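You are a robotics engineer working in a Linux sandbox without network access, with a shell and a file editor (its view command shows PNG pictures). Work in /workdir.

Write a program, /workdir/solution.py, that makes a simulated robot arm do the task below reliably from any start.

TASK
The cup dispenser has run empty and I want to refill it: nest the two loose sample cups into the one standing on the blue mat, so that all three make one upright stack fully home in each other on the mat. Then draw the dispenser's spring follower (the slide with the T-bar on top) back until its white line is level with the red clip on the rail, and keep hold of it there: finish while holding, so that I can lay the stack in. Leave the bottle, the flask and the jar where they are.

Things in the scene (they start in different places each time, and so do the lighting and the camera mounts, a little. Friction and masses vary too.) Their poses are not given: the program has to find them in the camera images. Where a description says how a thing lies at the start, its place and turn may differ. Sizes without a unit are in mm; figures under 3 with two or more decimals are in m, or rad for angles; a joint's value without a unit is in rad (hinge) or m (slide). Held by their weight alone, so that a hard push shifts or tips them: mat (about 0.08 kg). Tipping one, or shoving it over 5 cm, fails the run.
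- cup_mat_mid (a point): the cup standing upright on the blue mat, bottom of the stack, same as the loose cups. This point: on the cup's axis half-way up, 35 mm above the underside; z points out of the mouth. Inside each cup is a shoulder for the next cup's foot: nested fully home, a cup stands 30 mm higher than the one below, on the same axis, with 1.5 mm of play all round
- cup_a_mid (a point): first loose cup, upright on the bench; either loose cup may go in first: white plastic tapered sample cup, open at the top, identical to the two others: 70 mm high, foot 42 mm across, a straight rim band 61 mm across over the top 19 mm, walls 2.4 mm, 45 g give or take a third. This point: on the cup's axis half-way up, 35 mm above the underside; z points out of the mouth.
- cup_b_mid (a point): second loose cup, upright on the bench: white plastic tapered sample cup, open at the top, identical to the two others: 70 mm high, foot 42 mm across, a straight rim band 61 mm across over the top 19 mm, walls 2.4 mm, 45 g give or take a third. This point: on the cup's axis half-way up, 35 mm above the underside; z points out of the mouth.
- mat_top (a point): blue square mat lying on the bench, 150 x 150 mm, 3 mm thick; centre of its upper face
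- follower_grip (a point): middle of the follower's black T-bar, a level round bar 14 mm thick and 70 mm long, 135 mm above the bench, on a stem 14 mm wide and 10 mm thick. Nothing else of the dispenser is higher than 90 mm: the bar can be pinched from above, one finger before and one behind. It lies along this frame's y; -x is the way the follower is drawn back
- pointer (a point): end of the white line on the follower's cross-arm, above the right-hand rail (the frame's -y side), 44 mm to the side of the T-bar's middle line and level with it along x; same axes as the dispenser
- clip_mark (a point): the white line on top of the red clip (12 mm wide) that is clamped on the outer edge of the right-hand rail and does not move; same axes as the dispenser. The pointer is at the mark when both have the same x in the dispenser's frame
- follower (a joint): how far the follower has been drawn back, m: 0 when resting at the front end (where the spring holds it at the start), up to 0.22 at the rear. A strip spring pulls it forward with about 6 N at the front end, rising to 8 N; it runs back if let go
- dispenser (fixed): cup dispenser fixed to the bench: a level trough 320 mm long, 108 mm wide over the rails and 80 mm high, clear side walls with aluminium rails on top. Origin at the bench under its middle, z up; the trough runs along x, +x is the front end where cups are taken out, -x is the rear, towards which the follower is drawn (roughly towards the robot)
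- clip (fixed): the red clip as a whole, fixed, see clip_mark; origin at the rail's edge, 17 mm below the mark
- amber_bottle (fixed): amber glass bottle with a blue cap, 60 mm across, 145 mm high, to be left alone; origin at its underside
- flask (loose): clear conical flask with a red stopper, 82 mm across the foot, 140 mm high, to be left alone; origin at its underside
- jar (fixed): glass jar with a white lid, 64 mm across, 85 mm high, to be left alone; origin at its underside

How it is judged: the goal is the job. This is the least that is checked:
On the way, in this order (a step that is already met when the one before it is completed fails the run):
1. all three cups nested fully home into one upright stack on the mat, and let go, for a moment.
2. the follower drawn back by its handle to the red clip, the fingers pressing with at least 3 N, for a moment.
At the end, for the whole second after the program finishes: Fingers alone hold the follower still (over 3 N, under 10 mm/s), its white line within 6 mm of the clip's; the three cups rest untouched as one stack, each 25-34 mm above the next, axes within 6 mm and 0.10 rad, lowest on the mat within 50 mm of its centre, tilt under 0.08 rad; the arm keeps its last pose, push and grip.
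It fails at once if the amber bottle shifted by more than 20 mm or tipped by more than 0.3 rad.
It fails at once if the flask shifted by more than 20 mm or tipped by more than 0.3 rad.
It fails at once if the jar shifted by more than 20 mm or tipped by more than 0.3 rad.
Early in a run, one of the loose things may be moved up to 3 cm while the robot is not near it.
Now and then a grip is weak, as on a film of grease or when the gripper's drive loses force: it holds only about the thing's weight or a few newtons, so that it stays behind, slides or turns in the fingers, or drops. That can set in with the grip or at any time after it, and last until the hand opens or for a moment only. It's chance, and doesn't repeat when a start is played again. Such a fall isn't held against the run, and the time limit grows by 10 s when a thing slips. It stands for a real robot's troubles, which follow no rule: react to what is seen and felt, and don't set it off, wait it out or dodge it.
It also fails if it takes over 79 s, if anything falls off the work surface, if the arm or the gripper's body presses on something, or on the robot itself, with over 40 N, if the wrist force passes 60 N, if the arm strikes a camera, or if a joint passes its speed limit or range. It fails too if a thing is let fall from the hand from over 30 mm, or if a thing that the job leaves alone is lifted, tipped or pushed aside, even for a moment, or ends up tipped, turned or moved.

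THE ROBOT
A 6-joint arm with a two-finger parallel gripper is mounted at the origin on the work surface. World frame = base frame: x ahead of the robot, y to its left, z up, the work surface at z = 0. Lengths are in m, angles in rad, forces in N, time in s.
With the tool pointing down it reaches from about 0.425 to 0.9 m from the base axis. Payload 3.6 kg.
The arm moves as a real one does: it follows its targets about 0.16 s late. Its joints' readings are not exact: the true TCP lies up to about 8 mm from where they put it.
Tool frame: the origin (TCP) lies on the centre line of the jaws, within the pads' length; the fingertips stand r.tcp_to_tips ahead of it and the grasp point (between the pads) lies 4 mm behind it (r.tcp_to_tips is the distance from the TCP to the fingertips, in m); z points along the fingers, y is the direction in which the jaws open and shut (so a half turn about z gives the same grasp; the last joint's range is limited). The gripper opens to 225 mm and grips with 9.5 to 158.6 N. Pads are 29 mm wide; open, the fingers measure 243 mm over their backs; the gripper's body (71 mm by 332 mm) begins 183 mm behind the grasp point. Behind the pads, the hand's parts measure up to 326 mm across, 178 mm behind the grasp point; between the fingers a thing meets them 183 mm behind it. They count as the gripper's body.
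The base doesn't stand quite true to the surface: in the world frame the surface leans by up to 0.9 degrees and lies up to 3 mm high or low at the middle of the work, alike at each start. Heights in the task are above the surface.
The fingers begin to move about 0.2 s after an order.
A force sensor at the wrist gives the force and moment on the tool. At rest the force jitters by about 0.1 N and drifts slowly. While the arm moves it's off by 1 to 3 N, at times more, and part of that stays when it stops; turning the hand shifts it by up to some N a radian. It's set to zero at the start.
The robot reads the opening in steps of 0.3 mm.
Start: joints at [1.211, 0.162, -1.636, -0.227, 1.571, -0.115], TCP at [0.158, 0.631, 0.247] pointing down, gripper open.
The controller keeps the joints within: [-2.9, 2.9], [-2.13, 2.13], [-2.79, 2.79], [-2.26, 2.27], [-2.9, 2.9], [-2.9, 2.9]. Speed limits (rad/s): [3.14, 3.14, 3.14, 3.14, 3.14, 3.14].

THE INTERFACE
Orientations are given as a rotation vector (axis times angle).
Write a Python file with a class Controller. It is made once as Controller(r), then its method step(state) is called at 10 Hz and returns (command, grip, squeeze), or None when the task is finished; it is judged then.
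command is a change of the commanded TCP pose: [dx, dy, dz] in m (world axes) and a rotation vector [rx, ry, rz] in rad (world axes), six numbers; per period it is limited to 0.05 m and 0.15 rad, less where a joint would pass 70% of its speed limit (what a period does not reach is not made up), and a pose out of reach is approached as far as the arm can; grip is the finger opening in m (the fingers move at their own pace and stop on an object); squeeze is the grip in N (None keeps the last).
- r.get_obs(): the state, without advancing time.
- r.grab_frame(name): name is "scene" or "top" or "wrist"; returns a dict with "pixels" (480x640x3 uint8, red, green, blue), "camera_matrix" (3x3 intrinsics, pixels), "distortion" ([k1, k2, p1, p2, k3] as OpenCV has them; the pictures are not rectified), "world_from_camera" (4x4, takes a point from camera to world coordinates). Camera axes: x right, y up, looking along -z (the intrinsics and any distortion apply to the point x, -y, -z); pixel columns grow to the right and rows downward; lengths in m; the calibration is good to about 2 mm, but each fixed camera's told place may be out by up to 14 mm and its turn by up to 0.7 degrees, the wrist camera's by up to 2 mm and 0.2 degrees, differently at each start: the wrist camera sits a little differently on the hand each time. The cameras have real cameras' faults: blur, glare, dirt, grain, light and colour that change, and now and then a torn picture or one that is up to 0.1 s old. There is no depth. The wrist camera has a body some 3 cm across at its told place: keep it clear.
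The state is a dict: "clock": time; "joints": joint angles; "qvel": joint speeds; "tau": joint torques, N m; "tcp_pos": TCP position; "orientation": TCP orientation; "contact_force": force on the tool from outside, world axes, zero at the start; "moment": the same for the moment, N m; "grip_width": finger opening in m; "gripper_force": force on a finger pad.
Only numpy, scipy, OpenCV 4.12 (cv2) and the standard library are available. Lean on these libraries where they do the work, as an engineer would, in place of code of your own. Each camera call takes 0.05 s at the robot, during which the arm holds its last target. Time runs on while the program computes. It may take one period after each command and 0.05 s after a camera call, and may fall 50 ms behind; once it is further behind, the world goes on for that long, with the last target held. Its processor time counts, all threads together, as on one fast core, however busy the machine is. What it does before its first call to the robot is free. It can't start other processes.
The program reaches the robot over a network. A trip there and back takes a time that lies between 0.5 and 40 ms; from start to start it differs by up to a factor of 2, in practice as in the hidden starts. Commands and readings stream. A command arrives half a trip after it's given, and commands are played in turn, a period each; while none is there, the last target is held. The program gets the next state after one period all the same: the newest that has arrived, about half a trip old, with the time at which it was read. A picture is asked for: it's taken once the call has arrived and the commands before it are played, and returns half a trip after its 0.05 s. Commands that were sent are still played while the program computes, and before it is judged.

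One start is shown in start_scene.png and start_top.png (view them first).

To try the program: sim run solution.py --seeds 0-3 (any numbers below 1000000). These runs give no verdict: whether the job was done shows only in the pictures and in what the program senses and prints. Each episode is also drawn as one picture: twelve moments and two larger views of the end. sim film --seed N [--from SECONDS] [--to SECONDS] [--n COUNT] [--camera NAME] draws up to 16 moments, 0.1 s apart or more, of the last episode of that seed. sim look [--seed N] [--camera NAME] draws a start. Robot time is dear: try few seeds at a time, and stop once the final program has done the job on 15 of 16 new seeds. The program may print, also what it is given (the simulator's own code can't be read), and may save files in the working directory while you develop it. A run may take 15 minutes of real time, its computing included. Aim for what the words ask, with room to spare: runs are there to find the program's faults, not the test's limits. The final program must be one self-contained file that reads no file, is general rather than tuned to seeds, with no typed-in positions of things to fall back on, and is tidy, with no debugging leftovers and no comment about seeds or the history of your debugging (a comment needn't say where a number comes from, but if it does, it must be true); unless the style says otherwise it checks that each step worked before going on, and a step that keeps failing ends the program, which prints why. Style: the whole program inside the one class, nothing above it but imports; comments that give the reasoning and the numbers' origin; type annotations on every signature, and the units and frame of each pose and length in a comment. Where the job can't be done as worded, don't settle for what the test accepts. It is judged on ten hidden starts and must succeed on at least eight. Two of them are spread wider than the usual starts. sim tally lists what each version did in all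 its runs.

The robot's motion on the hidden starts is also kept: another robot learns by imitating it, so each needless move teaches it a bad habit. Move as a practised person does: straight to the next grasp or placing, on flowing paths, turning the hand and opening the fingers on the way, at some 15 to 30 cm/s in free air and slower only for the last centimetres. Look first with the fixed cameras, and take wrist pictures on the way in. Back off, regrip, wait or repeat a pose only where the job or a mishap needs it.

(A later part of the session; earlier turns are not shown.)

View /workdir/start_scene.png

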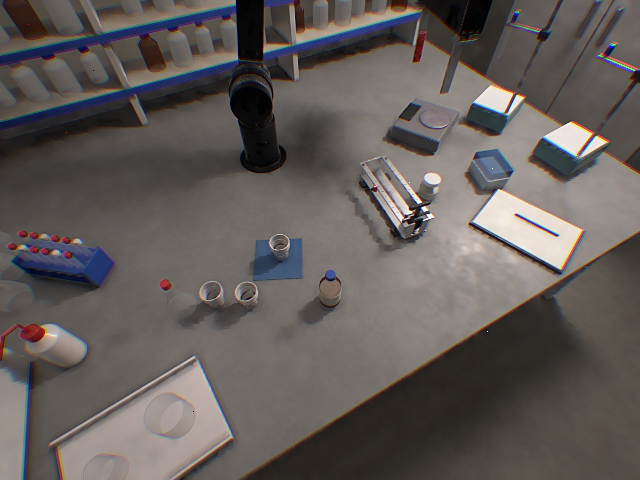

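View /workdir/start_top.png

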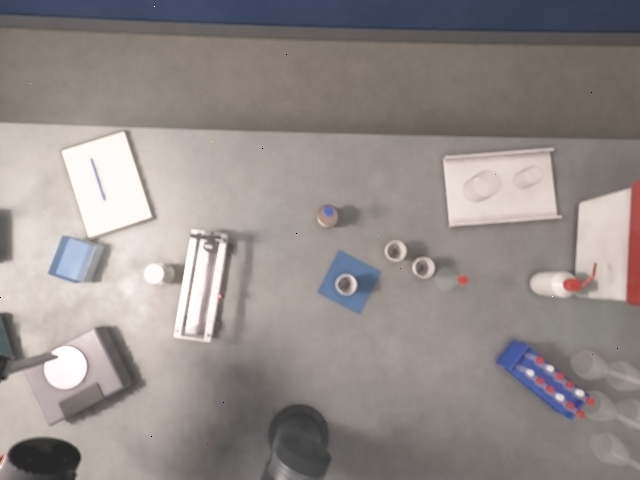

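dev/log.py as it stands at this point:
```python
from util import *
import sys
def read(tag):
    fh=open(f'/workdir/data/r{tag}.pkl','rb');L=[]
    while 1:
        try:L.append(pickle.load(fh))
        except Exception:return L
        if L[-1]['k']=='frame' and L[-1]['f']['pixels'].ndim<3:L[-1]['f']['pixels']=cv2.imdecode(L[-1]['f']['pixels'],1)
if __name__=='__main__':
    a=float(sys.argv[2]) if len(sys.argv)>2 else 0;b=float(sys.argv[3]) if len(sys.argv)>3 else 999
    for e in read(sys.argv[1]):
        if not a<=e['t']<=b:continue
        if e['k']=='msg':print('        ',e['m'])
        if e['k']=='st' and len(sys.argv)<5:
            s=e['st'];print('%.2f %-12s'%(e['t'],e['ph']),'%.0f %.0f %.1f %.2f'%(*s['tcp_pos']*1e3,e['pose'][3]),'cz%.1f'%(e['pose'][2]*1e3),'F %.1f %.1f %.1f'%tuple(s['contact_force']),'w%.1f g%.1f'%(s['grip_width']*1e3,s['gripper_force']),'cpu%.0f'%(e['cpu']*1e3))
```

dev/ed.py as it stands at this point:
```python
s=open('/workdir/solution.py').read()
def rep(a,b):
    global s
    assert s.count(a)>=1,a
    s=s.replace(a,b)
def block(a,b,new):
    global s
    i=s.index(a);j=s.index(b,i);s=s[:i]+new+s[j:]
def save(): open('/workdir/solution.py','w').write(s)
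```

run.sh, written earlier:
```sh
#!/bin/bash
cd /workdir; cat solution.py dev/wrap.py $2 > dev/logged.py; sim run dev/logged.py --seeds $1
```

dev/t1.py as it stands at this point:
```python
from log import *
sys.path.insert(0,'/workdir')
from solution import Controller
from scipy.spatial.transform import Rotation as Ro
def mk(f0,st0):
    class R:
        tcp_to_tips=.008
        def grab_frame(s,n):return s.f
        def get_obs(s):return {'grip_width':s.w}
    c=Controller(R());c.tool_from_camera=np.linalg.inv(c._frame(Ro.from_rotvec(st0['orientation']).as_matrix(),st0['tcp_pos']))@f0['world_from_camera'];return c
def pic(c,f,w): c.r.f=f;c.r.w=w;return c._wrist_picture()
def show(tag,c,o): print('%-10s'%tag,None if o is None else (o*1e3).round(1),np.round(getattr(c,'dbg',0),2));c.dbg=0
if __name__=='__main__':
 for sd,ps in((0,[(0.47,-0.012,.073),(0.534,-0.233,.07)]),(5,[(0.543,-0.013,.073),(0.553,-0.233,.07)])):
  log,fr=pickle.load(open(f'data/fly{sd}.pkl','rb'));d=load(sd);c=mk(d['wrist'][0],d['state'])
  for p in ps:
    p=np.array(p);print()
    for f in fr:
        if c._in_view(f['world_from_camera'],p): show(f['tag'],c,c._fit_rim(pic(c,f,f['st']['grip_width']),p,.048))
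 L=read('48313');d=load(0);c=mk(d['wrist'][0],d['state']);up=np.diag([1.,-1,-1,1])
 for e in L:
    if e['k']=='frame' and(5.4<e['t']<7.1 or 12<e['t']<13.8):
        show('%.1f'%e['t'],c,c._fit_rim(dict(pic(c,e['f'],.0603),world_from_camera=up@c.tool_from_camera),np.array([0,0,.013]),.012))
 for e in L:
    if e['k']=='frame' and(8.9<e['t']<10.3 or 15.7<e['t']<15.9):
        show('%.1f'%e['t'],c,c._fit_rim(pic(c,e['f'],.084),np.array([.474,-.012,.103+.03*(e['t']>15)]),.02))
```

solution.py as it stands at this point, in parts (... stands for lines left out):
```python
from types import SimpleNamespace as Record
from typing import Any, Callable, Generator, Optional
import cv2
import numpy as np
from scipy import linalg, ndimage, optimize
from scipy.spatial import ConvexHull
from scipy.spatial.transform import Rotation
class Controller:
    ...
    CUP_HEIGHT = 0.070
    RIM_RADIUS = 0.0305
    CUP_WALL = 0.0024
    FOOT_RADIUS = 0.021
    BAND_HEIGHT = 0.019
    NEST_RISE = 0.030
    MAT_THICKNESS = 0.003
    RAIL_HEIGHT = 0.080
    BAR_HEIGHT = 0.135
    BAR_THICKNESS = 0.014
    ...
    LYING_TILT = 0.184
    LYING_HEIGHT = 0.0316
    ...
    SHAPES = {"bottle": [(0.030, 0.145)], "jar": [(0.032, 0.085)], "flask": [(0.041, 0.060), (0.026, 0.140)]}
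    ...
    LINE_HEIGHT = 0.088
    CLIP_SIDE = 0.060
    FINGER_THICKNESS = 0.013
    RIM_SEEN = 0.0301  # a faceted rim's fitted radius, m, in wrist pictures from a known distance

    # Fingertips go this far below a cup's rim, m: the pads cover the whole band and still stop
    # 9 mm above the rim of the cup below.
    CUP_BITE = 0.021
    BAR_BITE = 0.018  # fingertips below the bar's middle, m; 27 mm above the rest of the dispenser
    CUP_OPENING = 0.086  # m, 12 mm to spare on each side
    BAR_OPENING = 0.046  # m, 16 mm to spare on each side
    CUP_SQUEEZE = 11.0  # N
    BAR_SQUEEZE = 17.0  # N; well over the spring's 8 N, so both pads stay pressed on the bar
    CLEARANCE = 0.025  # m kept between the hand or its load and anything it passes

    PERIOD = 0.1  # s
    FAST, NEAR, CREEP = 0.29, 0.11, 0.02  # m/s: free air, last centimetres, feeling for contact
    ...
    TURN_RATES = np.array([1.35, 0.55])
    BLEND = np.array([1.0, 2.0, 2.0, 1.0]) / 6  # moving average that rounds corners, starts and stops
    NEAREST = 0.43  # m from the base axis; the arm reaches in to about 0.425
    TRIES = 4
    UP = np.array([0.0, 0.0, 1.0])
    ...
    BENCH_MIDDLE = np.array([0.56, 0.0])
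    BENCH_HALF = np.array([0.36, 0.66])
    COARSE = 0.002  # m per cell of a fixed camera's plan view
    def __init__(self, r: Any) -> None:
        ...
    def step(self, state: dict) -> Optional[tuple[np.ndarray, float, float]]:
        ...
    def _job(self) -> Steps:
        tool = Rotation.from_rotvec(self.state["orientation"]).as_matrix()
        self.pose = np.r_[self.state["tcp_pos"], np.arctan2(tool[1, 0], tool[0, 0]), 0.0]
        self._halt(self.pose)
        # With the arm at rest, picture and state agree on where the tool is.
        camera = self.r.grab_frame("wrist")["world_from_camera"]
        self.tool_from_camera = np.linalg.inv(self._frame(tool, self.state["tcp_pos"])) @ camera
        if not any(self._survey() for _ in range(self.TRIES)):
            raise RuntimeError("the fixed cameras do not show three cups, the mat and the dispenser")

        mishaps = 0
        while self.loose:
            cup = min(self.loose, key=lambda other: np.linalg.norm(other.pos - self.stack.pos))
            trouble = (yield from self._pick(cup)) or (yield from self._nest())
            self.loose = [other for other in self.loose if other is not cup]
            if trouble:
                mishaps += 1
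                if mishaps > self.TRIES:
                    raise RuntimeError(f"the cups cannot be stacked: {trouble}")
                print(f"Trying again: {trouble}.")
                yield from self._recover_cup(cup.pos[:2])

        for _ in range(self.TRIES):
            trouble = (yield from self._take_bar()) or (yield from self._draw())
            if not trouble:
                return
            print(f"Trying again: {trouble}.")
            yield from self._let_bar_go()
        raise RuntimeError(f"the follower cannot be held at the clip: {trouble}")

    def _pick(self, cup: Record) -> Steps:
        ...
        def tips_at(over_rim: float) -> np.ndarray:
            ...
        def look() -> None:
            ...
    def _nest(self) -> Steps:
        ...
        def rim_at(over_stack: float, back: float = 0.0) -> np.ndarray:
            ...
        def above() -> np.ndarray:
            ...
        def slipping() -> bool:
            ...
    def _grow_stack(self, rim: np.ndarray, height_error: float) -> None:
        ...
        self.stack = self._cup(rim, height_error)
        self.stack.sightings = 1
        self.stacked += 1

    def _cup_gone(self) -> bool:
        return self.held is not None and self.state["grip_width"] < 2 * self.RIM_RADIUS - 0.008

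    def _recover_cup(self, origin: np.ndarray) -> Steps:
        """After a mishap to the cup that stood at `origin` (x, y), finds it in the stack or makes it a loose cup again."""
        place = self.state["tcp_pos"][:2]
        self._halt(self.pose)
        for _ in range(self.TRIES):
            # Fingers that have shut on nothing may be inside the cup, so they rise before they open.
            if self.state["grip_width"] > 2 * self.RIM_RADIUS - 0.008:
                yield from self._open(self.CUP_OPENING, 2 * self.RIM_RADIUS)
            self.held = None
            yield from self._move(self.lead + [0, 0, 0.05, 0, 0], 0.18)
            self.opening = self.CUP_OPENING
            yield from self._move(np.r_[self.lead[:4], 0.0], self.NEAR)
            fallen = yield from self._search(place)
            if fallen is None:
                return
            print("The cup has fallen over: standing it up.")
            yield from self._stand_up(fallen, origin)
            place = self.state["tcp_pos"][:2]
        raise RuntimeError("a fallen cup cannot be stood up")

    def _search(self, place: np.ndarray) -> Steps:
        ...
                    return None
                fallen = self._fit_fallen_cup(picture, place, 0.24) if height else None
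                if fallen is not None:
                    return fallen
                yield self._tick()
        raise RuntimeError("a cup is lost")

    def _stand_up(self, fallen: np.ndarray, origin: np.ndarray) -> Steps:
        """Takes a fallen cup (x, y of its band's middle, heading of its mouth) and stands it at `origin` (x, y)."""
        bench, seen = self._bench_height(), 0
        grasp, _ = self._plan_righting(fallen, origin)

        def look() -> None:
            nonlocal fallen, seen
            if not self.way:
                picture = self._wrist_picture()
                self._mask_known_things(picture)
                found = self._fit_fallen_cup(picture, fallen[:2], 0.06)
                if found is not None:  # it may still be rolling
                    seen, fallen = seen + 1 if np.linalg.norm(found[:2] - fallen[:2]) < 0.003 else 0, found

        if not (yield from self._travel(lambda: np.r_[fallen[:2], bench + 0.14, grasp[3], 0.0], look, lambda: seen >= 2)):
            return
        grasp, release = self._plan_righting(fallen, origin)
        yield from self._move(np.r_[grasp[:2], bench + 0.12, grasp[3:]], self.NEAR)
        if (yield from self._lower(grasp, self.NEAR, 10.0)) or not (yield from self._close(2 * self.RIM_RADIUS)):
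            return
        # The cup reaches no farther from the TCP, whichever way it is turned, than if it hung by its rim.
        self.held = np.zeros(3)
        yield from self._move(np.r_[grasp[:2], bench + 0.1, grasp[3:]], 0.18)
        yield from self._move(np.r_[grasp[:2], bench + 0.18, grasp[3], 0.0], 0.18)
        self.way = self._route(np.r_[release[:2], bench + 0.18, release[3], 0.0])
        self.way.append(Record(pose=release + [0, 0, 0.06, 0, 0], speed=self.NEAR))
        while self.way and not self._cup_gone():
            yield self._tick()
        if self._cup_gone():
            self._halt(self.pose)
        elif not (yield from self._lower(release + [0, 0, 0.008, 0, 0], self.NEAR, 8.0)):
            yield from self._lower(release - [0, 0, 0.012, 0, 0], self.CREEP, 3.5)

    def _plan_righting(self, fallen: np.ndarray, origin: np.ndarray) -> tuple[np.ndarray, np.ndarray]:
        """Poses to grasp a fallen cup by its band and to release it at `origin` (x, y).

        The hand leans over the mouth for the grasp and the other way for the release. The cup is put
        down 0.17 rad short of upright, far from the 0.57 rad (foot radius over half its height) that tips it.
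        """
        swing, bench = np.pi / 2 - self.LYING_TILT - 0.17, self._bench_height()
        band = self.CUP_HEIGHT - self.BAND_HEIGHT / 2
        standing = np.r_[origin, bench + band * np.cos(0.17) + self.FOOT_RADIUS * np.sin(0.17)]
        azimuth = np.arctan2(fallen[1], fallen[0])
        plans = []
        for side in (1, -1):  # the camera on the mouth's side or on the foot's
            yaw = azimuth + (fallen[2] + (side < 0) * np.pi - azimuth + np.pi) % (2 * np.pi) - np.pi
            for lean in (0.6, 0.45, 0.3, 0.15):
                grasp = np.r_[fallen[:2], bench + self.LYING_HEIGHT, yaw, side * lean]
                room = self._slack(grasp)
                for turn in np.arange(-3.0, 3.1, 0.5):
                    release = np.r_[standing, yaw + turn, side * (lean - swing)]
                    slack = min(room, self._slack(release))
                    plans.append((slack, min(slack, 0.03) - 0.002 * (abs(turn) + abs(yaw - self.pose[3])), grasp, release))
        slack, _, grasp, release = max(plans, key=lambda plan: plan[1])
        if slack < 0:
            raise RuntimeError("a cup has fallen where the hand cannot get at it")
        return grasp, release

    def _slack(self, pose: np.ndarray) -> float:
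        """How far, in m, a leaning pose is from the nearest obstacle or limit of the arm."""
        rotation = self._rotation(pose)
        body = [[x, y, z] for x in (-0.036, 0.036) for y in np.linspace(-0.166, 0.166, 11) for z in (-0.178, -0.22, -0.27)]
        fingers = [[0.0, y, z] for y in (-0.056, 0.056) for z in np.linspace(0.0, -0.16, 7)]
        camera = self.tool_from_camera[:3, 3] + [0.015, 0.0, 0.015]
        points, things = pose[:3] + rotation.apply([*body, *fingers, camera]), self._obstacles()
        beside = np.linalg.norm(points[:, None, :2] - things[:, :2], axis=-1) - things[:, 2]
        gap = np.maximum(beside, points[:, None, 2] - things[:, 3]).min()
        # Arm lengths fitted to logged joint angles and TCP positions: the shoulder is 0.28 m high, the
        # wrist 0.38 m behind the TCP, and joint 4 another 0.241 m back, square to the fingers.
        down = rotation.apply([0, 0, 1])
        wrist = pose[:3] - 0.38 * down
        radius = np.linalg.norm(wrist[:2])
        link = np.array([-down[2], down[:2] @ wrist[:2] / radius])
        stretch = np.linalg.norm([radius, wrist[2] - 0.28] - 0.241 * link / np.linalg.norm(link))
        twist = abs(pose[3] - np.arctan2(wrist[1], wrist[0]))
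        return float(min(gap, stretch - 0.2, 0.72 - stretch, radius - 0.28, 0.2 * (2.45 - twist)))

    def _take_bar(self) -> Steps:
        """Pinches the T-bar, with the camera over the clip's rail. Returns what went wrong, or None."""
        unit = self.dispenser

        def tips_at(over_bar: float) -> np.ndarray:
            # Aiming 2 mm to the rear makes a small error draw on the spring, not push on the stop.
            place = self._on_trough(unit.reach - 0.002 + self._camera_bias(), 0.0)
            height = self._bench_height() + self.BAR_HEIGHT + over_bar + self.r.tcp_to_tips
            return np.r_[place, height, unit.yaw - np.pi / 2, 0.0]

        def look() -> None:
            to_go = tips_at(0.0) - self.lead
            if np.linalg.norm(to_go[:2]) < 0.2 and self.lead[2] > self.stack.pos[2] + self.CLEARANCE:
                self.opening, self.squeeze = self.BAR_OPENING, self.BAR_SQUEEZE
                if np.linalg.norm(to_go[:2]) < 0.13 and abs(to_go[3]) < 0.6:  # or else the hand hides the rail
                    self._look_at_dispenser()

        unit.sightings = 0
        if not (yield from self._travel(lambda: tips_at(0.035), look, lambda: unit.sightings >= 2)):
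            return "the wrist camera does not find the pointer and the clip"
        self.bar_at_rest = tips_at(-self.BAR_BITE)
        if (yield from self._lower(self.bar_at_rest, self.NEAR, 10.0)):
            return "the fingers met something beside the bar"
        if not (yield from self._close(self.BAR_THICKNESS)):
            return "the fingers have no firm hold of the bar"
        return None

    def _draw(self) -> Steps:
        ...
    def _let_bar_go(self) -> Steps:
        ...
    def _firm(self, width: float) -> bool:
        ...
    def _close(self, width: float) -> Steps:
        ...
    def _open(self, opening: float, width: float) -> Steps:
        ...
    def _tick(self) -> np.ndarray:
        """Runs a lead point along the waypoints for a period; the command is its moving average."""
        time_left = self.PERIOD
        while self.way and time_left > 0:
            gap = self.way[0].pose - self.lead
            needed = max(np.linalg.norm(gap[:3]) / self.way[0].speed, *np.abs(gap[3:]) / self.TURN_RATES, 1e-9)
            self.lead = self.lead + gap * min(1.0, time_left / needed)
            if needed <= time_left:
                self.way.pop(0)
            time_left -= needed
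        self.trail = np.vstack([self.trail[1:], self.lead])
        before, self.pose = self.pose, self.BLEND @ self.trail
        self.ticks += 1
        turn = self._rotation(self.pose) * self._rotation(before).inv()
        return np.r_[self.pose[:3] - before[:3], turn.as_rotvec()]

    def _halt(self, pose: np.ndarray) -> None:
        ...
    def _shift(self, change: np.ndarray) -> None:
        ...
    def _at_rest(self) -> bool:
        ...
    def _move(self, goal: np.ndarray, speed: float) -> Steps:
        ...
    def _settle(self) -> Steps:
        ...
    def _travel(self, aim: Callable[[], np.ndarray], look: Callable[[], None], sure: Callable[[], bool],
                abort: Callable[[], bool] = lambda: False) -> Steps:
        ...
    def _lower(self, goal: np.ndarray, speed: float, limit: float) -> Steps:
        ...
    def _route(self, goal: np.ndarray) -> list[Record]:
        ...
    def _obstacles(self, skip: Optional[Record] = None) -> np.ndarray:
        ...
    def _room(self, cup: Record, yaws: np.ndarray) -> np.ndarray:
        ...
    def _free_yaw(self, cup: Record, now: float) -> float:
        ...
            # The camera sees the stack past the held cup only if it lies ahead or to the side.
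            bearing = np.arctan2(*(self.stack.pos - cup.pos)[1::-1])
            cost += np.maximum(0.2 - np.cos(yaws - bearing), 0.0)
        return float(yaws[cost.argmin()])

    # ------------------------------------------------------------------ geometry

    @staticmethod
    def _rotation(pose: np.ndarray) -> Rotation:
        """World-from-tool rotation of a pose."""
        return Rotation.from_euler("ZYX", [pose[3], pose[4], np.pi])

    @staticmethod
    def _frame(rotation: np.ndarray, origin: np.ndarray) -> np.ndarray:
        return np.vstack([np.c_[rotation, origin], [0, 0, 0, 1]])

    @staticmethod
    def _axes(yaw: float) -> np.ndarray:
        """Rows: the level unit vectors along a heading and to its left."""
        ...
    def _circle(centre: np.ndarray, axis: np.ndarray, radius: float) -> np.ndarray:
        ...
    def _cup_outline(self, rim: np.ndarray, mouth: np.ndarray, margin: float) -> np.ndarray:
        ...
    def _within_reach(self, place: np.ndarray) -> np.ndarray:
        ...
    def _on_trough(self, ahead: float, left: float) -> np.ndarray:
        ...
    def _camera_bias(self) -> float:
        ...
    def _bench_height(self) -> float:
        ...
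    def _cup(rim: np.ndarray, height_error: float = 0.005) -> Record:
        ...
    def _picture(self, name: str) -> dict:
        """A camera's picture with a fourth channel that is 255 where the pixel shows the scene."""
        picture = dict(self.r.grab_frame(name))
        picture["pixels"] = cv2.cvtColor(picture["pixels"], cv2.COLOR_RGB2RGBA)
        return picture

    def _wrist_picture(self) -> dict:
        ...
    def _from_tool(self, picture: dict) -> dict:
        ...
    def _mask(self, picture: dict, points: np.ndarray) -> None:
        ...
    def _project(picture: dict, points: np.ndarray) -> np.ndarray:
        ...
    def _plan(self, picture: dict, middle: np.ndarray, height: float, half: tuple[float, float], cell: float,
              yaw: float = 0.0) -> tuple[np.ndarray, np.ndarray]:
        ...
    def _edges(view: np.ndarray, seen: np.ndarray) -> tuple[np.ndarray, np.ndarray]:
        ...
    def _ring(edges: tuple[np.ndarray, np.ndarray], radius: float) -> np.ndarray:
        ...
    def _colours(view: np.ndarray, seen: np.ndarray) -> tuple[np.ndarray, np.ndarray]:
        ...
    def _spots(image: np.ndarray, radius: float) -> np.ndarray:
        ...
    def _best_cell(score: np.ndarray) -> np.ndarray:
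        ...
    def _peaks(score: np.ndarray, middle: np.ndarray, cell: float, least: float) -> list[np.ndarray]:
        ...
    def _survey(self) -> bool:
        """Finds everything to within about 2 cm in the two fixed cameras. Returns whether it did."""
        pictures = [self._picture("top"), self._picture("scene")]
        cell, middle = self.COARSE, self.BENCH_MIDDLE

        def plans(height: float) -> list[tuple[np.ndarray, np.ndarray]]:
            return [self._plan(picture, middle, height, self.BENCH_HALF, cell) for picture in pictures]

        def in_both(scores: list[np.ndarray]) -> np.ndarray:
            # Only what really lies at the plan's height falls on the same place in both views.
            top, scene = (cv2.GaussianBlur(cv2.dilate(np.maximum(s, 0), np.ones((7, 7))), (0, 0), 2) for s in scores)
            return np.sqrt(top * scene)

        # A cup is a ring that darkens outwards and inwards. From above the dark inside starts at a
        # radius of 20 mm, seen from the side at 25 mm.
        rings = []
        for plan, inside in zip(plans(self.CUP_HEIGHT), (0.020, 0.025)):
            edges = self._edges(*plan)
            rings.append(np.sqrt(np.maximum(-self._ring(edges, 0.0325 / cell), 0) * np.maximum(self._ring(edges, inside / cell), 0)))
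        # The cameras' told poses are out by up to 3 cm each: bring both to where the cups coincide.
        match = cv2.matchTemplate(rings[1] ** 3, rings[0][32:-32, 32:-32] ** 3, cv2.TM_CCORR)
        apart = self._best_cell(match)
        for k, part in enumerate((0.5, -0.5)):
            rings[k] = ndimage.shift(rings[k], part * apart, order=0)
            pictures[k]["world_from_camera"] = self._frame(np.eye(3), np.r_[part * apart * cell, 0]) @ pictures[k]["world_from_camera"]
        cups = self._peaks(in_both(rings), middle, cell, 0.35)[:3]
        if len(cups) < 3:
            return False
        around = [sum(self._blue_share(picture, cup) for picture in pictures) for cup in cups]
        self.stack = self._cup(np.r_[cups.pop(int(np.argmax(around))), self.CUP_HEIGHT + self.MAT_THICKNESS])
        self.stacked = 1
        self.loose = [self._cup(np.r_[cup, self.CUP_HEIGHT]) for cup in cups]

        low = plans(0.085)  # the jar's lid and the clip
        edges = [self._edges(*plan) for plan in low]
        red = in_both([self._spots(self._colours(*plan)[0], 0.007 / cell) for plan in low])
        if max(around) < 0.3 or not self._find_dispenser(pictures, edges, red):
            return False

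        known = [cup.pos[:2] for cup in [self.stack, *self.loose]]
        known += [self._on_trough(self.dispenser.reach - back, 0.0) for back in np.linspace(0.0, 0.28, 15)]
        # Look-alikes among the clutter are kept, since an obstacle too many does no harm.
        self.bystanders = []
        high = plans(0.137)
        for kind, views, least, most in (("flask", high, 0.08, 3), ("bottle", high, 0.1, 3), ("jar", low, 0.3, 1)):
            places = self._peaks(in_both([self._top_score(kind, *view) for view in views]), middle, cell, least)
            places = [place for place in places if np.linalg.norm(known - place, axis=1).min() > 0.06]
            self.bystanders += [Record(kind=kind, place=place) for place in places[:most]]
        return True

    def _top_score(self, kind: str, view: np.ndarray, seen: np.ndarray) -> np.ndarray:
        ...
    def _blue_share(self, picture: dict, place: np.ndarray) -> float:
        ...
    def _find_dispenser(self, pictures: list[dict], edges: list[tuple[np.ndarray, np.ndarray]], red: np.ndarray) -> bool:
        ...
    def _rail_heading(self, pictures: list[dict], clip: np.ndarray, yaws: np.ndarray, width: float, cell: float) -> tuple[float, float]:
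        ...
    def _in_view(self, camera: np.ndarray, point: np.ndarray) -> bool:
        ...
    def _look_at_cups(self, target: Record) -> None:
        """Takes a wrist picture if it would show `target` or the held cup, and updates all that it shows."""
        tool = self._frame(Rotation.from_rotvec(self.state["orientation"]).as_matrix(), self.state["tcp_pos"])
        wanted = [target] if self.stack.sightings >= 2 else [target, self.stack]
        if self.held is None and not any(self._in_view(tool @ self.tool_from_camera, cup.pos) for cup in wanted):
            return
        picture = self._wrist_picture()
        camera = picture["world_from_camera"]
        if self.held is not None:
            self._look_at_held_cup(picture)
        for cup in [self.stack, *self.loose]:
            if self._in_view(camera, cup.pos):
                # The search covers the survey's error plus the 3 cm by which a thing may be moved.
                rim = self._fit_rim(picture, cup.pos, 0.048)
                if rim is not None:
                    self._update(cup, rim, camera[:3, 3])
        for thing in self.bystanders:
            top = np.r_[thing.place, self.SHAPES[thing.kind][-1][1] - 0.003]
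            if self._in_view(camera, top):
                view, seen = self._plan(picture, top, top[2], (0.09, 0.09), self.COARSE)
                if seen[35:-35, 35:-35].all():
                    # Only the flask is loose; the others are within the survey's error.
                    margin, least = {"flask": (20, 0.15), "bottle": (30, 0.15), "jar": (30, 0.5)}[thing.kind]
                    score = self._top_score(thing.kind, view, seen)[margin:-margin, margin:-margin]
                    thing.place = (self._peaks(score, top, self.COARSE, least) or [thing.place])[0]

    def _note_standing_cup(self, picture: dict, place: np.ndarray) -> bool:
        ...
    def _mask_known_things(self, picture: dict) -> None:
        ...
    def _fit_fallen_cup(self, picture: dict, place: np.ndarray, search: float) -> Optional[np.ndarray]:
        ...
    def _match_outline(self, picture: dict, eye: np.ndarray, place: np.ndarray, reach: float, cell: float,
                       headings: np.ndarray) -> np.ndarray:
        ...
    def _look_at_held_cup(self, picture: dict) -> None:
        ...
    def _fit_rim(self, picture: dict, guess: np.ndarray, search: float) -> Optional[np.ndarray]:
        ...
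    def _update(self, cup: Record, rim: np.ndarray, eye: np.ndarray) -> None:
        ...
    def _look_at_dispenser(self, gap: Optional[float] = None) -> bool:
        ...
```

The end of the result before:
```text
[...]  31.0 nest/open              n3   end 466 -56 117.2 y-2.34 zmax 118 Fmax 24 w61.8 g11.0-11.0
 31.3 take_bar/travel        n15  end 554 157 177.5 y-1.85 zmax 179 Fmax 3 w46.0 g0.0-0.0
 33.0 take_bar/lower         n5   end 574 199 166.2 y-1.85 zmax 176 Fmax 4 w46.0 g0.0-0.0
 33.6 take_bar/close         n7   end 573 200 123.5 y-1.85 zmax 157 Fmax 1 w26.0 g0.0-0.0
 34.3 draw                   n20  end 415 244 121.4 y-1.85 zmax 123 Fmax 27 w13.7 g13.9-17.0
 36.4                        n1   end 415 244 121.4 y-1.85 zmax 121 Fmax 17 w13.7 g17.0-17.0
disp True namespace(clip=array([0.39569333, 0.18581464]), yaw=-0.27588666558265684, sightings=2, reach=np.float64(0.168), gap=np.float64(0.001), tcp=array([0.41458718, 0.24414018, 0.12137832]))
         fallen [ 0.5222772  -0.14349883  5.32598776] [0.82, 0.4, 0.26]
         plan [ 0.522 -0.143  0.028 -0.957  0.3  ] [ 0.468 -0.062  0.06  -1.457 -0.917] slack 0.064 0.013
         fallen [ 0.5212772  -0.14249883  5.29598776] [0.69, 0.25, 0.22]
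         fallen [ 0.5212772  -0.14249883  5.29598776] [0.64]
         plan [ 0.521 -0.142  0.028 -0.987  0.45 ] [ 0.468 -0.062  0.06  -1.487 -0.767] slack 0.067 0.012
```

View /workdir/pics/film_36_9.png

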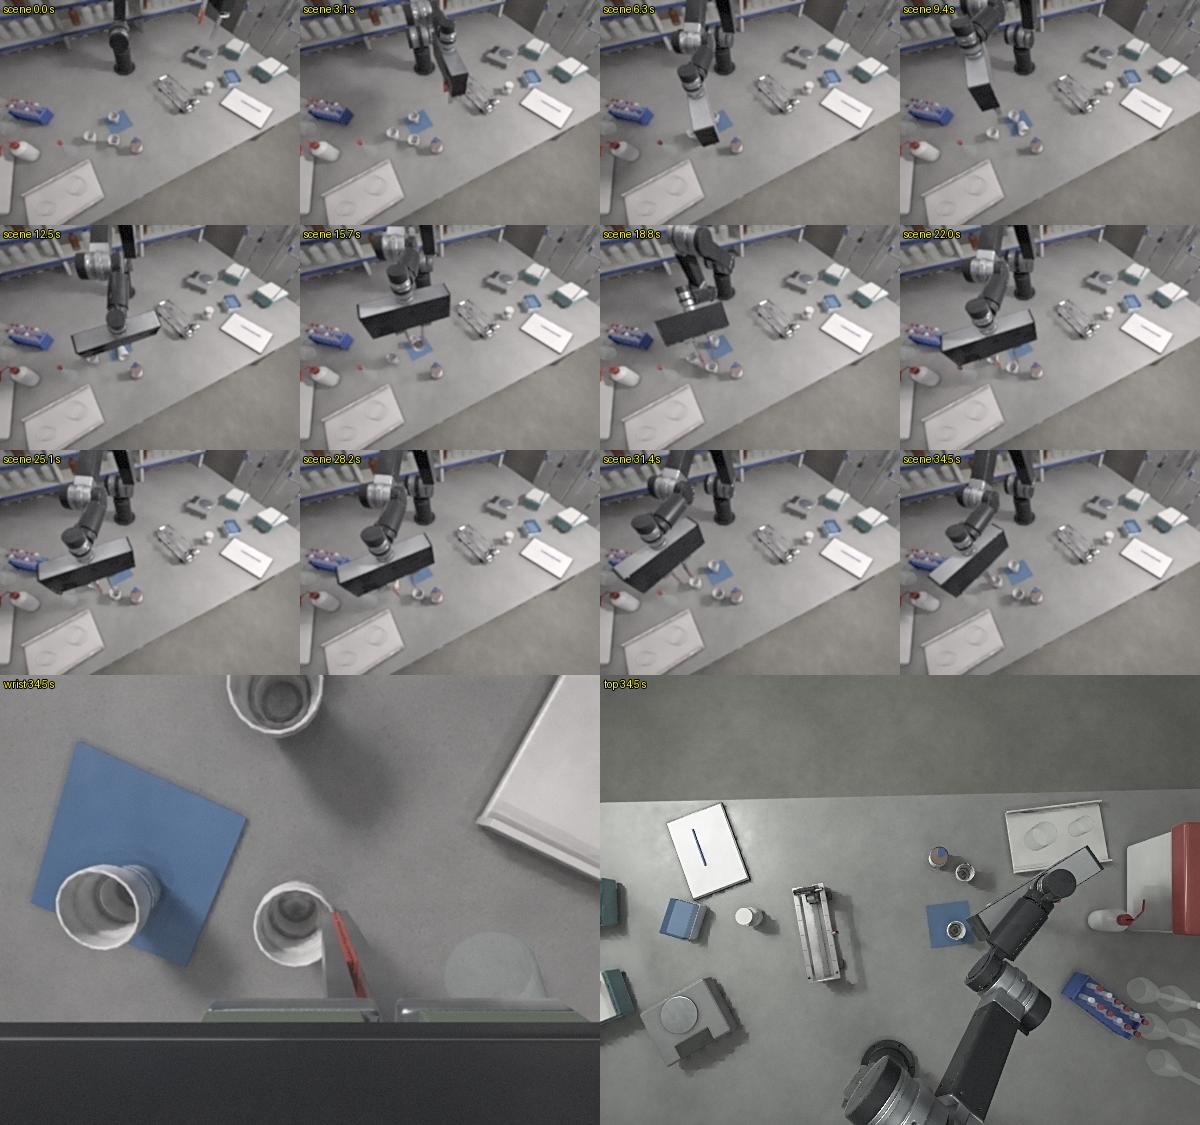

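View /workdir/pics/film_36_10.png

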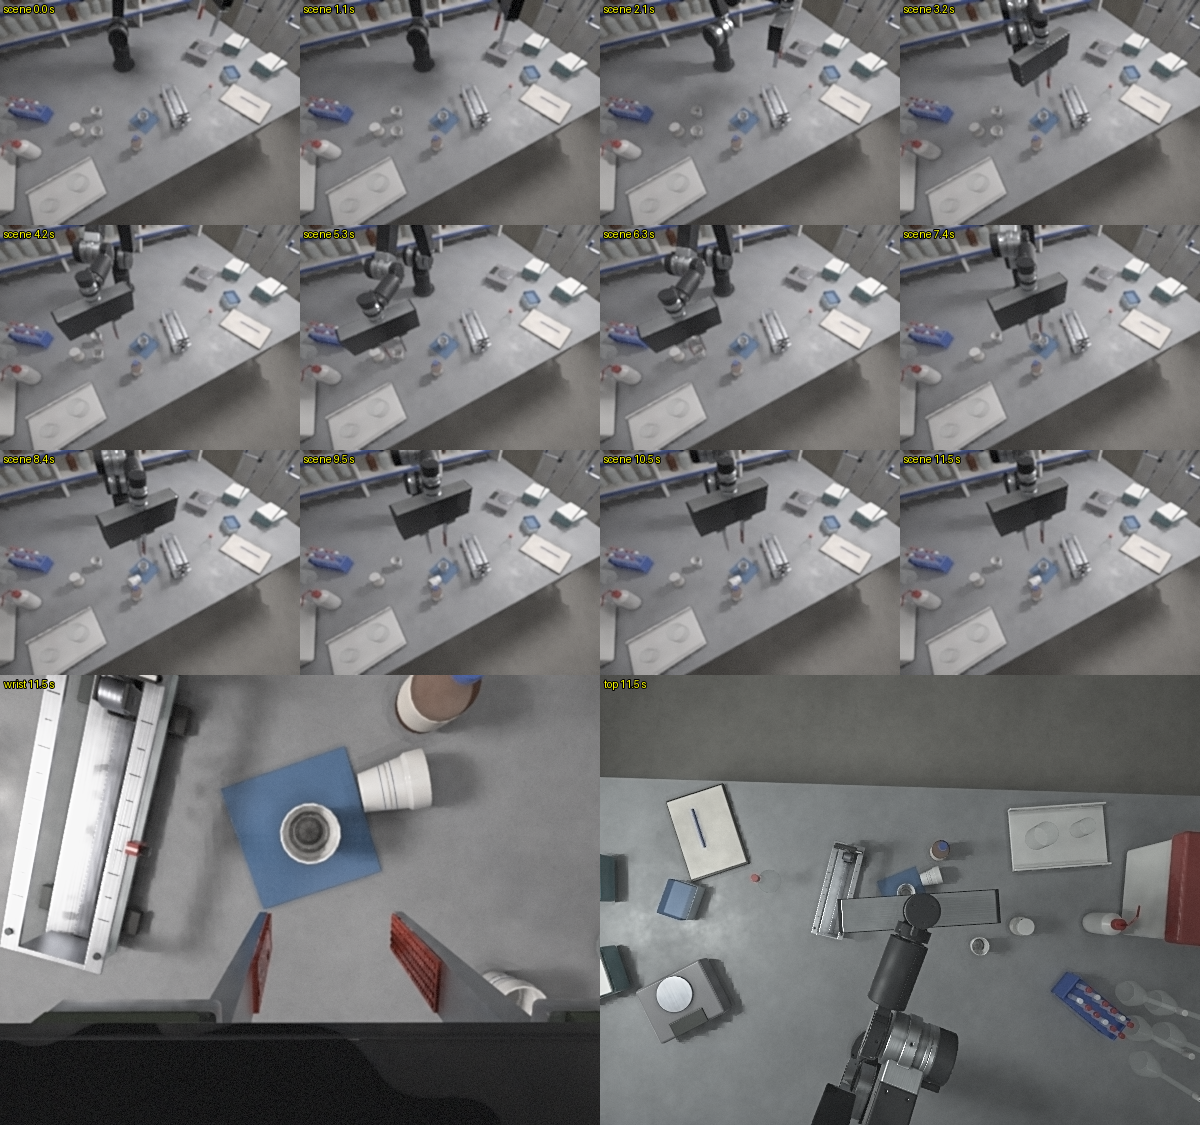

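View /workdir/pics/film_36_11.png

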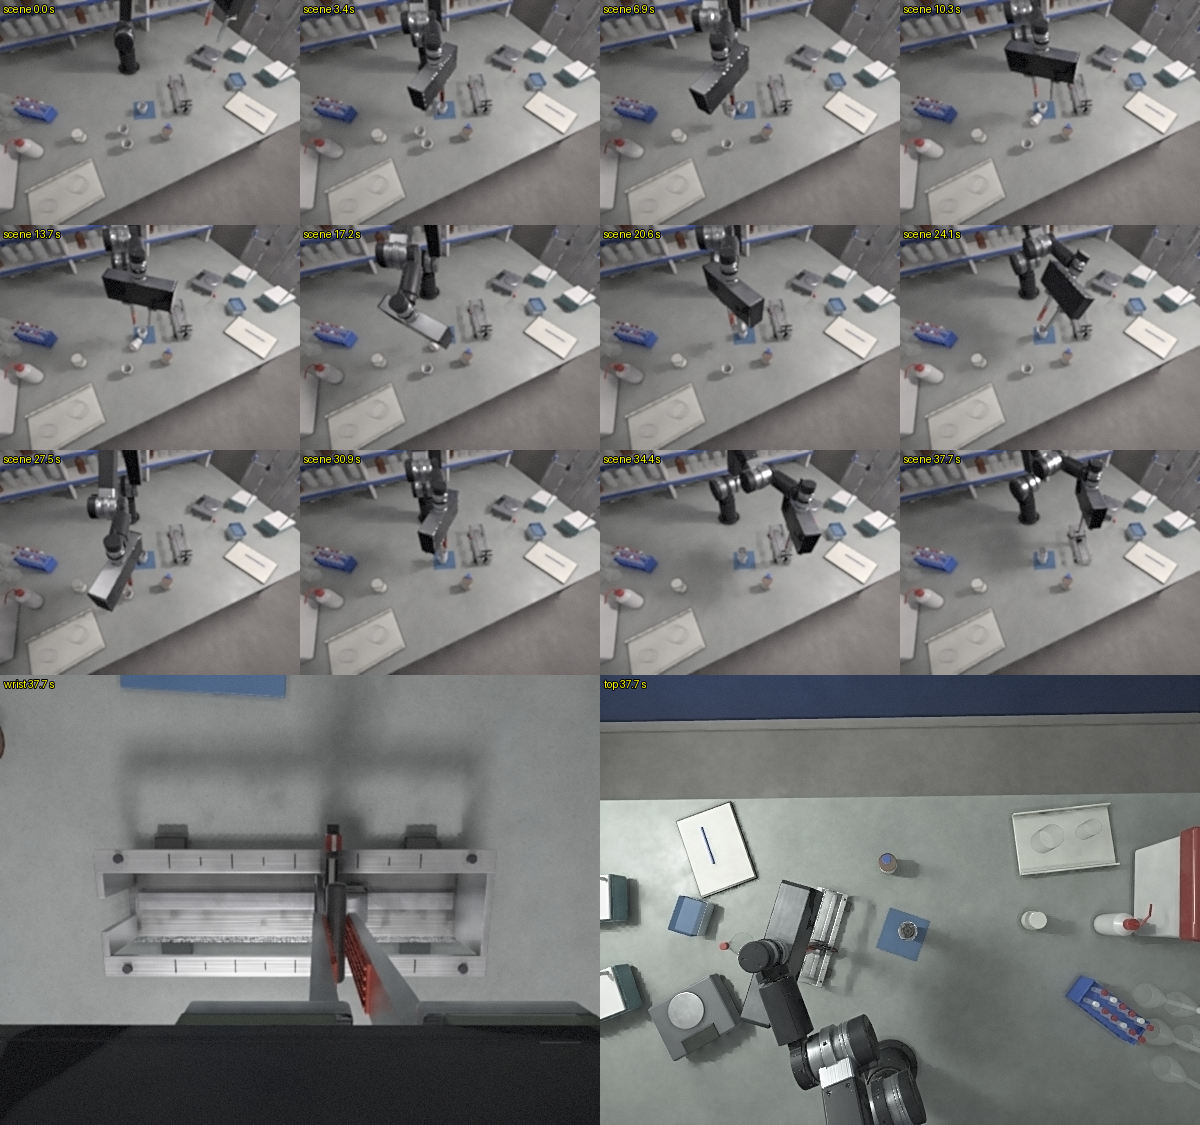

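```bash
cd /workdir; python3 - <<'E'
import sys;sys.path.insert(0,'dev')
from log import *
for e in read('47504'):
    if e['k']=='st' and 15.8<e['t']<19: print('%.1f'%e['t'],e['pose'].round(3),e['st']['tcp_pos'].round(3),e['st']['joints'].round(2),e['st']['qvel'].round(1))
E
```

```text
15.9 [ 0.615 -0.28   0.178 -0.06  -0.009] [ 0.593 -0.248  0.18 ] [-0.51  0.2  -1.8  -0.42  1.57 -0.45] [-0.1  0.3  0.4 -0.   0.  -0.1]
16.0 [ 0.618 -0.284  0.176 -0.06  -0.036] [ 0.604 -0.263  0.182] [-0.52  0.22 -1.76 -0.42  1.57 -0.46] [-0.1  0.3  0.3  0.   0.  -0.1]
16.1 [ 0.619 -0.286  0.173 -0.06  -0.081] [ 0.61  -0.273  0.18 ] [-0.53  0.25 -1.74 -0.42  1.57 -0.47] [-0.1  0.2  0.1  0.   0.1 -0.1]
16.2 [ 0.619 -0.286  0.169 -0.06  -0.135] [ 0.615 -0.28   0.18 ] [-0.54  0.26 -1.74 -0.44  1.58 -0.48] [-0.1  0.  -0.1 -0.5  0.1 -0.1]
16.3 [ 0.619 -0.286  0.165 -0.06  -0.19 ] [ 0.62  -0.285  0.177] [-0.56  0.25 -1.77 -0.51  1.6  -0.49] [-0.1 -0.  -0.6 -0.8  0.2 -0.1]
16.4 [ 0.619 -0.286  0.161 -0.06  -0.245] [ 0.621 -0.286  0.171] [-0.57  0.24 -1.84 -0.6   1.62 -0.51] [-0.2 -0.1 -0.7 -1.   0.3 -0.1]
16.5 [ 0.619 -0.286  0.157 -0.06  -0.3  ] [ 0.621 -0.287  0.166] [-0.59  0.23 -1.92 -0.71  1.65 -0.52] [-0.2 -0.1 -0.8 -1.1  0.3 -0.1]
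16.6 [ 0.619 -0.286  0.153 -0.06  -0.355] [ 0.621 -0.287  0.162] [-0.6   0.22 -1.99 -0.82  1.68 -0.53] [-0.2 -0.  -0.8 -1.2  0.3 -0.1]
16.7 [ 0.619 -0.286  0.148 -0.06  -0.41 ] [ 0.621 -0.287  0.158] [-0.62  0.22 -2.07 -0.94  1.71 -0.54] [-0.2 -0.  -0.7 -1.2  0.3 -0.1]
16.8 [ 0.619 -0.286  0.144 -0.06  -0.465] [ 0.622 -0.288  0.158] [-0.64  0.23 -2.14 -1.07  1.74 -0.55] [-0.2  0.1 -0.7 -1.3  0.3 -0.1]
16.9 [ 0.619 -0.286  0.14  -0.06  -0.52 ] [ 0.622 -0.288  0.155] [-0.66  0.24 -2.21 -1.2   1.78 -0.56] [-0.2  0.2 -0.7 -1.3  0.4 -0.1]
17.0 [ 0.619 -0.286  0.136 -0.06  -0.575] [ 0.622 -0.289  0.15 ] [-0.68  0.27 -2.27 -1.33  1.81 -0.57] [-0.2  0.3 -0.6 -1.4  0.4 -0.1]
17.1 [ 0.619 -0.286  0.132 -0.06  -0.63 ] [ 0.623 -0.289  0.146] [-0.7   0.31 -2.33 -1.48  1.85 -0.58] [-0.2  0.5 -0.6 -1.5  0.4 -0.1]
17.2 [ 0.619 -0.286  0.128 -0.06  -0.685] [ 0.623 -0.289  0.142] [-0.72  0.37 -2.38 -1.63  1.89 -0.59] [-0.2  0.6 -0.5 -1.5  0.4 -0.1]
17.3 [ 0.619 -0.286  0.123 -0.06  -0.731] [ 0.623 -0.289  0.137] [-0.74  0.43 -2.43 -1.78  1.93 -0.59] [-0.2  0.8 -0.4 -1.6  0.4 -0. ]
17.4 [ 0.619 -0.286  0.115 -0.06  -0.758] [ 0.623 -0.289  0.133] [-0.77  0.52 -2.47 -1.95  1.97 -0.6 ] [-0.2  0.9 -0.4 -1.6  0.4 -0. ]
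17.5 [ 0.619 -0.286  0.106 -0.06  -0.767] [ 0.622 -0.289  0.128] [-0.79  0.6  -2.5  -2.1   2.01 -0.6 ] [-0.2  0.8 -0.2 -1.3  0.3 -0. ]
17.6 [ 0.619 -0.286  0.095 -0.06  -0.767] [ 0.622 -0.29   0.123] [-0.8   0.67 -2.51 -2.2   2.04 -0.6 ] [-0.1  0.5 -0.  -0.7  0.2 -0. ]
17.7 [ 0.619 -0.286  0.084 -0.06  -0.767] [ 0.622 -0.291  0.117] [-0.81  0.71 -2.51 -2.24  2.06 -0.6 ] [-0.1  0.3  0.  -0.2  0.1 -0.1]
17.8 [ 0.619 -0.286  0.076 -0.06  -0.767] [ 0.622 -0.292  0.109] [-0.82  0.74 -2.51 -2.26  2.07 -0.61] [-0.   0.2  0.1 -0.1  0.  -0.1]
17.9 [ 0.619 -0.286  0.07  -0.06  -0.767] [ 0.623 -0.294  0.101] [-0.82  0.76 -2.5  -2.26  2.07 -0.62] [-0.   0.2  0.1  0.   0.  -0.1]
18.0 [ 0.619 -0.286  0.067 -0.06  -0.767] [ 0.625 -0.295  0.093] [-0.82  0.77 -2.49 -2.26  2.07 -0.62] [-0.   0.2  0.1 -0.   0.  -0. ]
18.1 [ 0.619 -0.286  0.065 -0.06  -0.767] [ 0.625 -0.297  0.087] [-0.82  0.79 -2.48 -2.26  2.07 -0.62] [-0.   0.1  0.1  0.   0.  -0. ]
18.2 [ 0.619 -0.286  0.063 -0.06  -0.767] [ 0.626 -0.298  0.084] [-0.82  0.8  -2.47 -2.26  2.07 -0.63] [-0.   0.1  0.   0.   0.  -0. ]
18.3 [ 0.619 -0.286  0.061 -0.06  -0.767] [ 0.626 -0.298  0.082] [-0.82  0.8  -2.47 -2.26  2.07 -0.63] [-0.  0.  0. -0.  0. -0.]
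18.4 [ 0.619 -0.286  0.059 -0.06  -0.767] [ 0.627 -0.299  0.08 ] [-0.82  0.81 -2.47 -2.26  2.07 -0.63] [-0.  0.  0. -0.  0. -0.]
18.5 [ 0.619 -0.286  0.057 -0.06  -0.767] [ 0.627 -0.299  0.078] [-0.82  0.81 -2.47 -2.26  2.07 -0.63] [-0.  0.  0. -0.  0. -0.]
18.6 [ 0.619 -0.286  0.055 -0.06  -0.767] [ 0.627 -0.3    0.077] [-0.83  0.81 -2.46 -2.26  2.07 -0.63] [-0.  0.  0.  0.  0. -0.]
18.7 [ 0.619 -0.286  0.053 -0.06  -0.767] [ 0.627 -0.3    0.075] [-0.83  0.82 -2.46 -2.26  2.07 -0.63] [-0.  0.  0.  0. -0. -0.]
18.8 [ 0.619 -0.286  0.051 -0.06  -0.767] [ 0.628 -0.3    0.073] [-0.83  0.82 -2.46 -2.26  2.07 -0.63] [-0.  0.  0. -0.  0. -0.]
18.9 [ 0.619 -0.286  0.05  -0.06  -0.767] [ 0.628 -0.301  0.072] [-0.83  0.82 -2.46 -2.26  2.07 -0.63] [-0.  0.  0.  0. -0. -0.]
19.0 [ 0.619 -0.286  0.05  -0.06  -0.767] [ 0.628 -0.301  0.07 ] [-0.83  0.83 -2.45 -2.26  2.07 -0.63] [-0.  0.  0. -0.  0. -0.]
```

```bash
cd /workdir/dev; python3 - <<'E'
from ed import *
block("        # Arm lengths fitted","    def _take_bar",'''        # Arm lengths fitted to logged joint angles and TCP positions, m: shoulder height 0.28, upper arm
        # 0.429, forearm 0.345, then 0.241 square to the fingers and 0.075 aside to the wrist, 0.38 to the TCP.
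        down = rotation.apply([0, 0, 1])
        wrist = pose[:3] - 0.38 * down
        radius = np.linalg.norm(wrist[:2])
        if radius < 0.28:  # the hand would be at the base
            return radius - 0.28
        base = np.arctan2(wrist[1], wrist[0]) - np.arcsin(0.075 / radius)
        outward = self._axes(base)[0]
        link = np.arctan2(-down[2], down[:2] @ outward)  # this and the forearm's angle are from the vertical
        out, up = np.array([wrist[:2] @ outward, wrist[2] - 0.28]) - 0.241 * np.array([np.sin(link), np.cos(link)])
        stretch = np.hypot(out, up)
        forearm = np.arctan2(out, up) + np.arccos(np.clip((0.345 ** 2 + stretch ** 2 - 0.429 ** 2) / (0.69 * stretch), -1, 1))
        # Joints 4 and 6 stay well short of their ranges of 2.26 and 2.9 rad; 1 rad to spare counts as 0.1 m.
        spare = min(2.0 - abs(link - forearm), 2.5 - abs(pose[3] - base))
        return float(min(gap, stretch - 0.2, 0.72 - stretch, 0.1 * spare))

''')
rep("for y in (-0.056, 0.056) for z","for y in np.array([-1, 1]) * (self.FALLEN_OPENING / 2 + 0.01) for z")
rep("    BAR_OPENING =","    FALLEN_OPENING = 0.074  # m; narrower, as a cup may roll up to other things\n    BAR_OPENING =")
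rep("        grasp, release = self._plan_righting(fallen, origin)\n","        grasp, release = self._plan_righting(fallen)\n        self.opening = self.FALLEN_OPENING\n")
rep("grasp, _ = self._plan_righting(fallen, origin)","grasp, _ = self._plan_righting(fallen)")
rep('''    def _stand_up(self, fallen: np.ndarray, origin: np.ndarray) -> Steps:
        """Takes a fallen cup (x, y of its band's middle, heading of its mouth) and stands it at `origin` (x, y)."""''','''    def _stand_up(self, fallen: np.ndarray) -> Steps:
        """Takes a fallen cup (x, y of its band's middle, heading of its mouth) and sets it on its foot, still gripped."""''')
rep("self._stand_up(fallen, origin)","self._stand_up(fallen)")
rep('''    def _recover_cup(self, origin: np.ndarray) -> Steps:
        """After a mishap to the cup that stood at `origin` (x, y), finds it in the stack or makes it a loose cup again."""''','''    def _recover_cup(self) -> Steps:
        """After a mishap, finds the cup in the stack or makes it one of the loose, standing cups again."""''')
rep("self._recover_cup(cup.pos[:2])","self._recover_cup()")
block("    def _plan_righting","        slack, _, grasp, release = max",'''    def _plan_righting(self, fallen: np.ndarray) -> tuple[np.ndarray, np.ndarray]:
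        """Poses to grasp a fallen cup by its band and to release it where a cup stood at the start.

        The hand leans over the mouth for the grasp and the other way for the release. The cup is put
        down 0.17 rad short of upright, far from the 0.57 rad (foot radius over half its height) that tips it.
        """
        swing, bench = np.pi / 2 - self.LYING_TILT - 0.17, self._bench_height()
        height = bench + (self.CUP_HEIGHT - self.BAND_HEIGHT / 2) * np.cos(0.17) + self.FOOT_RADIUS * np.sin(0.17)
        spot = max(self.cup_spots, key=lambda place: np.linalg.norm(self._obstacles()[:, :2] - place, axis=1).min())
        azimuth = np.arctan2(fallen[1], fallen[0])
        plans = []
        for side in (1, -1):  # the camera on the mouth's side or on the foot's
            yaw = azimuth + (fallen[2] + (side < 0) * np.pi - azimuth + np.pi) % (2 * np.pi) - np.pi
            for lean in (0.6, 0.45, 0.3, 0.15):
                grasp = np.r_[fallen[:2], bench + self.LYING_HEIGHT, yaw, side * lean]
                room = self._slack(grasp)
                for turn in np.arange(-3.0, 3.1, 0.5):
                    release = np.r_[spot, height, yaw + turn, side * (lean - swing)]
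                    slacks = np.array([room, self._slack(release)])
                    merit = np.minimum(slacks, 0.03).sum() - 0.002 * (abs(turn) + abs(yaw - self.pose[3]))
                    plans.append((slacks.min(), merit if slacks.min() > 0 else -1.0, grasp, release))
''')
rep("        self.loose = [self._cup(np.r_[cup, self.CUP_HEIGHT]) for cup in cups]\n","        self.loose = [self._cup(np.r_[cup, self.CUP_HEIGHT]) for cup in cups]\n        self.cup_spots = cups\n")
rep("""        tool = Rotation.from_rotvec(self.state["orientation"]).as_matrix()
        self.pose = np.r_[self.state["tcp_pos"], np.arctan2(tool[1, 0], tool[0, 0]), 0.0]
        self._halt(self.pose)
""","""        self._adopt_arm_pose()
""")
rep("""np.linalg.inv(self._frame(tool, self.state["tcp_pos"])) @ camera""","np.linalg.inv(self._tool_frame()) @ camera")
rep("""        tool = self._frame(Rotation.from_rotvec(self.state["orientation"]).as_matrix(), self.state["tcp_pos"])
""","")
rep("self._in_view(tool @ self.tool_from_camera, cup.pos)","self._in_view(self._tool_frame() @ self.tool_from_camera, cup.pos)")
block("    @staticmethod\n    def _frame","    @staticmethod\n    def _axes",'''    def _tool_frame(self) -> np.ndarray:
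        """4x4 world-from-tool transform as the arm reports it."""
        rotation = Rotation.from_rotvec(self.state["orientation"]).as_matrix()
        return np.vstack([np.c_[rotation, self.state["tcp_pos"]], [0, 0, 0, 1]])

''')
rep("""            pictures[k]["world_from_camera"] = self._frame(np.eye(3), np.r_[part * apart * cell, 0]) @ pictures[k]["world_from_camera"]
""","""            pictures[k]["world_from_camera"][:2, 3] += part * apart * cell
""")
rep("""        picture["pixels"] = cv2.cvtColor""","""        picture["world_from_camera"] = np.array(picture["world_from_camera"])
        picture["pixels"] = cv2.cvtColor""")
rep("""        turn = self._rotation(self.pose) * self._rotation(before).inv()
        return np.r_[self.pose[:3] - before[:3], turn.as_rotvec()]
""","""        turned, self.attitude = self.attitude, self._rotation(self.pose)
        return np.r_[self.pose[:3] - before[:3], (self.attitude * turned.inv()).as_rotvec()]

    def _adopt_arm_pose(self) -> None:
        \"\"\"Takes the resting arm's pose as the commanded one, since a command that was cut short is not made up.\"\"\"
        self.attitude = Rotation.from_rotvec(self.state["orientation"])
        yaw, pitch, _ = self.attitude.as_euler("ZYX")
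        base = self.state["joints"][0]
        self.pose = np.r_[self.state["tcp_pos"], base + (yaw - base + np.pi) % (2 * np.pi) - np.pi, pitch]
        self._halt(self.pose)
""")
rep("""            yield from self._stand_up(fallen)
""","""            yield from self._stand_up(fallen)
            yield from self._settle()
            if np.linalg.norm(self.state["tcp_pos"] - self.pose[:3]) > 0.005:
                self._adopt_arm_pose()
""")
save()
E
cd ..; python3 - <<'E'
import sys;sys.path.insert(0,'/workdir/dev');sys.path.insert(0,'/workdir')
from t1 import *
d=load(9)
class R:
    tcp_to_tips=.008
    def grab_frame(s,n):return d[n][0]
c=Controller(R());c.step(d['state']);c._obstacles=lambda:np.array([[9,9,.01,.01]])
print(c._slack(np.array([0.619,-0.286,0.132,-0.06,-0.63])),c._slack(np.array([0.619,-0.286,0.062,-0.06,-0.767])))
E
sed -i 's/def mk(f0,st0):/def mk(f0,st0):/; s/c.tool_from_camera=np.linalg.inv(c._frame(.*@f0/c.state=st0;c.tool_from_camera=np.linalg.inv(c._tool_frame())@f0/' dev/t1.py
dev/run.sh 9-10 dev/drop.py;  dev/run.sh 13-14 dev/drop.py
```

```text
0.0111918282952717 -0.050443775027629825
seed 9: ran (44.13 s, 0.75 s of it while the program computed)
  peaks (forces smoothed over 0.04 s; joint_speed as a share of its limit): {'wrist_N': 23.16, 'joint_speed': 0.58}
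  printed:
    tag 47504
    Trying again: the cup slipped out of the fingers.
    Trying again: the cup is not where it was seen.
    The cup has fallen over: standing it up.
    Done: the cups are stacked and the follower is held at the clip.
seed 10: ran (44.32 s, 0.68 s of it while the program computed)
  peaks (forces smoothed over 0.04 s; joint_speed as a share of its limit): {'wrist_N': 24.58, 'joint_speed': 0.49}
  printed:
    tag 49698
    Trying again: the cup slipped in the fingers.
    Trying again: the cup slipped out of the fingers.
    The cup has fallen over: standing it up.
    Done: the cups are stacked and the follower is held at the clip.
seed 9 drawn, picture: /workdir/pics/film_38_9.png
seed 10 drawn, picture: /workdir/pics/film_38_10.png
2 run
seed 13: ran (38.54 s, 0.58 s of it while the program computed)
  peaks (forces smoothed over 0.04 s; joint_speed as a share of its limit): {'wrist_N': 25.02, 'joint_speed': 0.5}
  printed:
    tag 49372
    Trying again: the cup slipped out of the fingers.
    The cup has fallen over: standing it up.
    Done: the cups are stacked and the follower is held at the clip.
seed 14: ran (25.51 s, 0.17 s of it while the program computed)
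  peaks (forces smoothed over 0.04 s; joint_speed as a share of its limit): {'wrist_N': 22.99, 'joint_speed': 0.57}
  printed:
    tag 48967
    Trying again: the cup slipped out of the fingers.
    Trying again: the fingers have no firm hold of the cup.
    Done: the cups are stacked and the follower is held at the clip.
seed 13 drawn, picture: /workdir/pics/film_40_13.png
seed 14 drawn, picture: /workdir/pics/film_40_14.png
2 run
```

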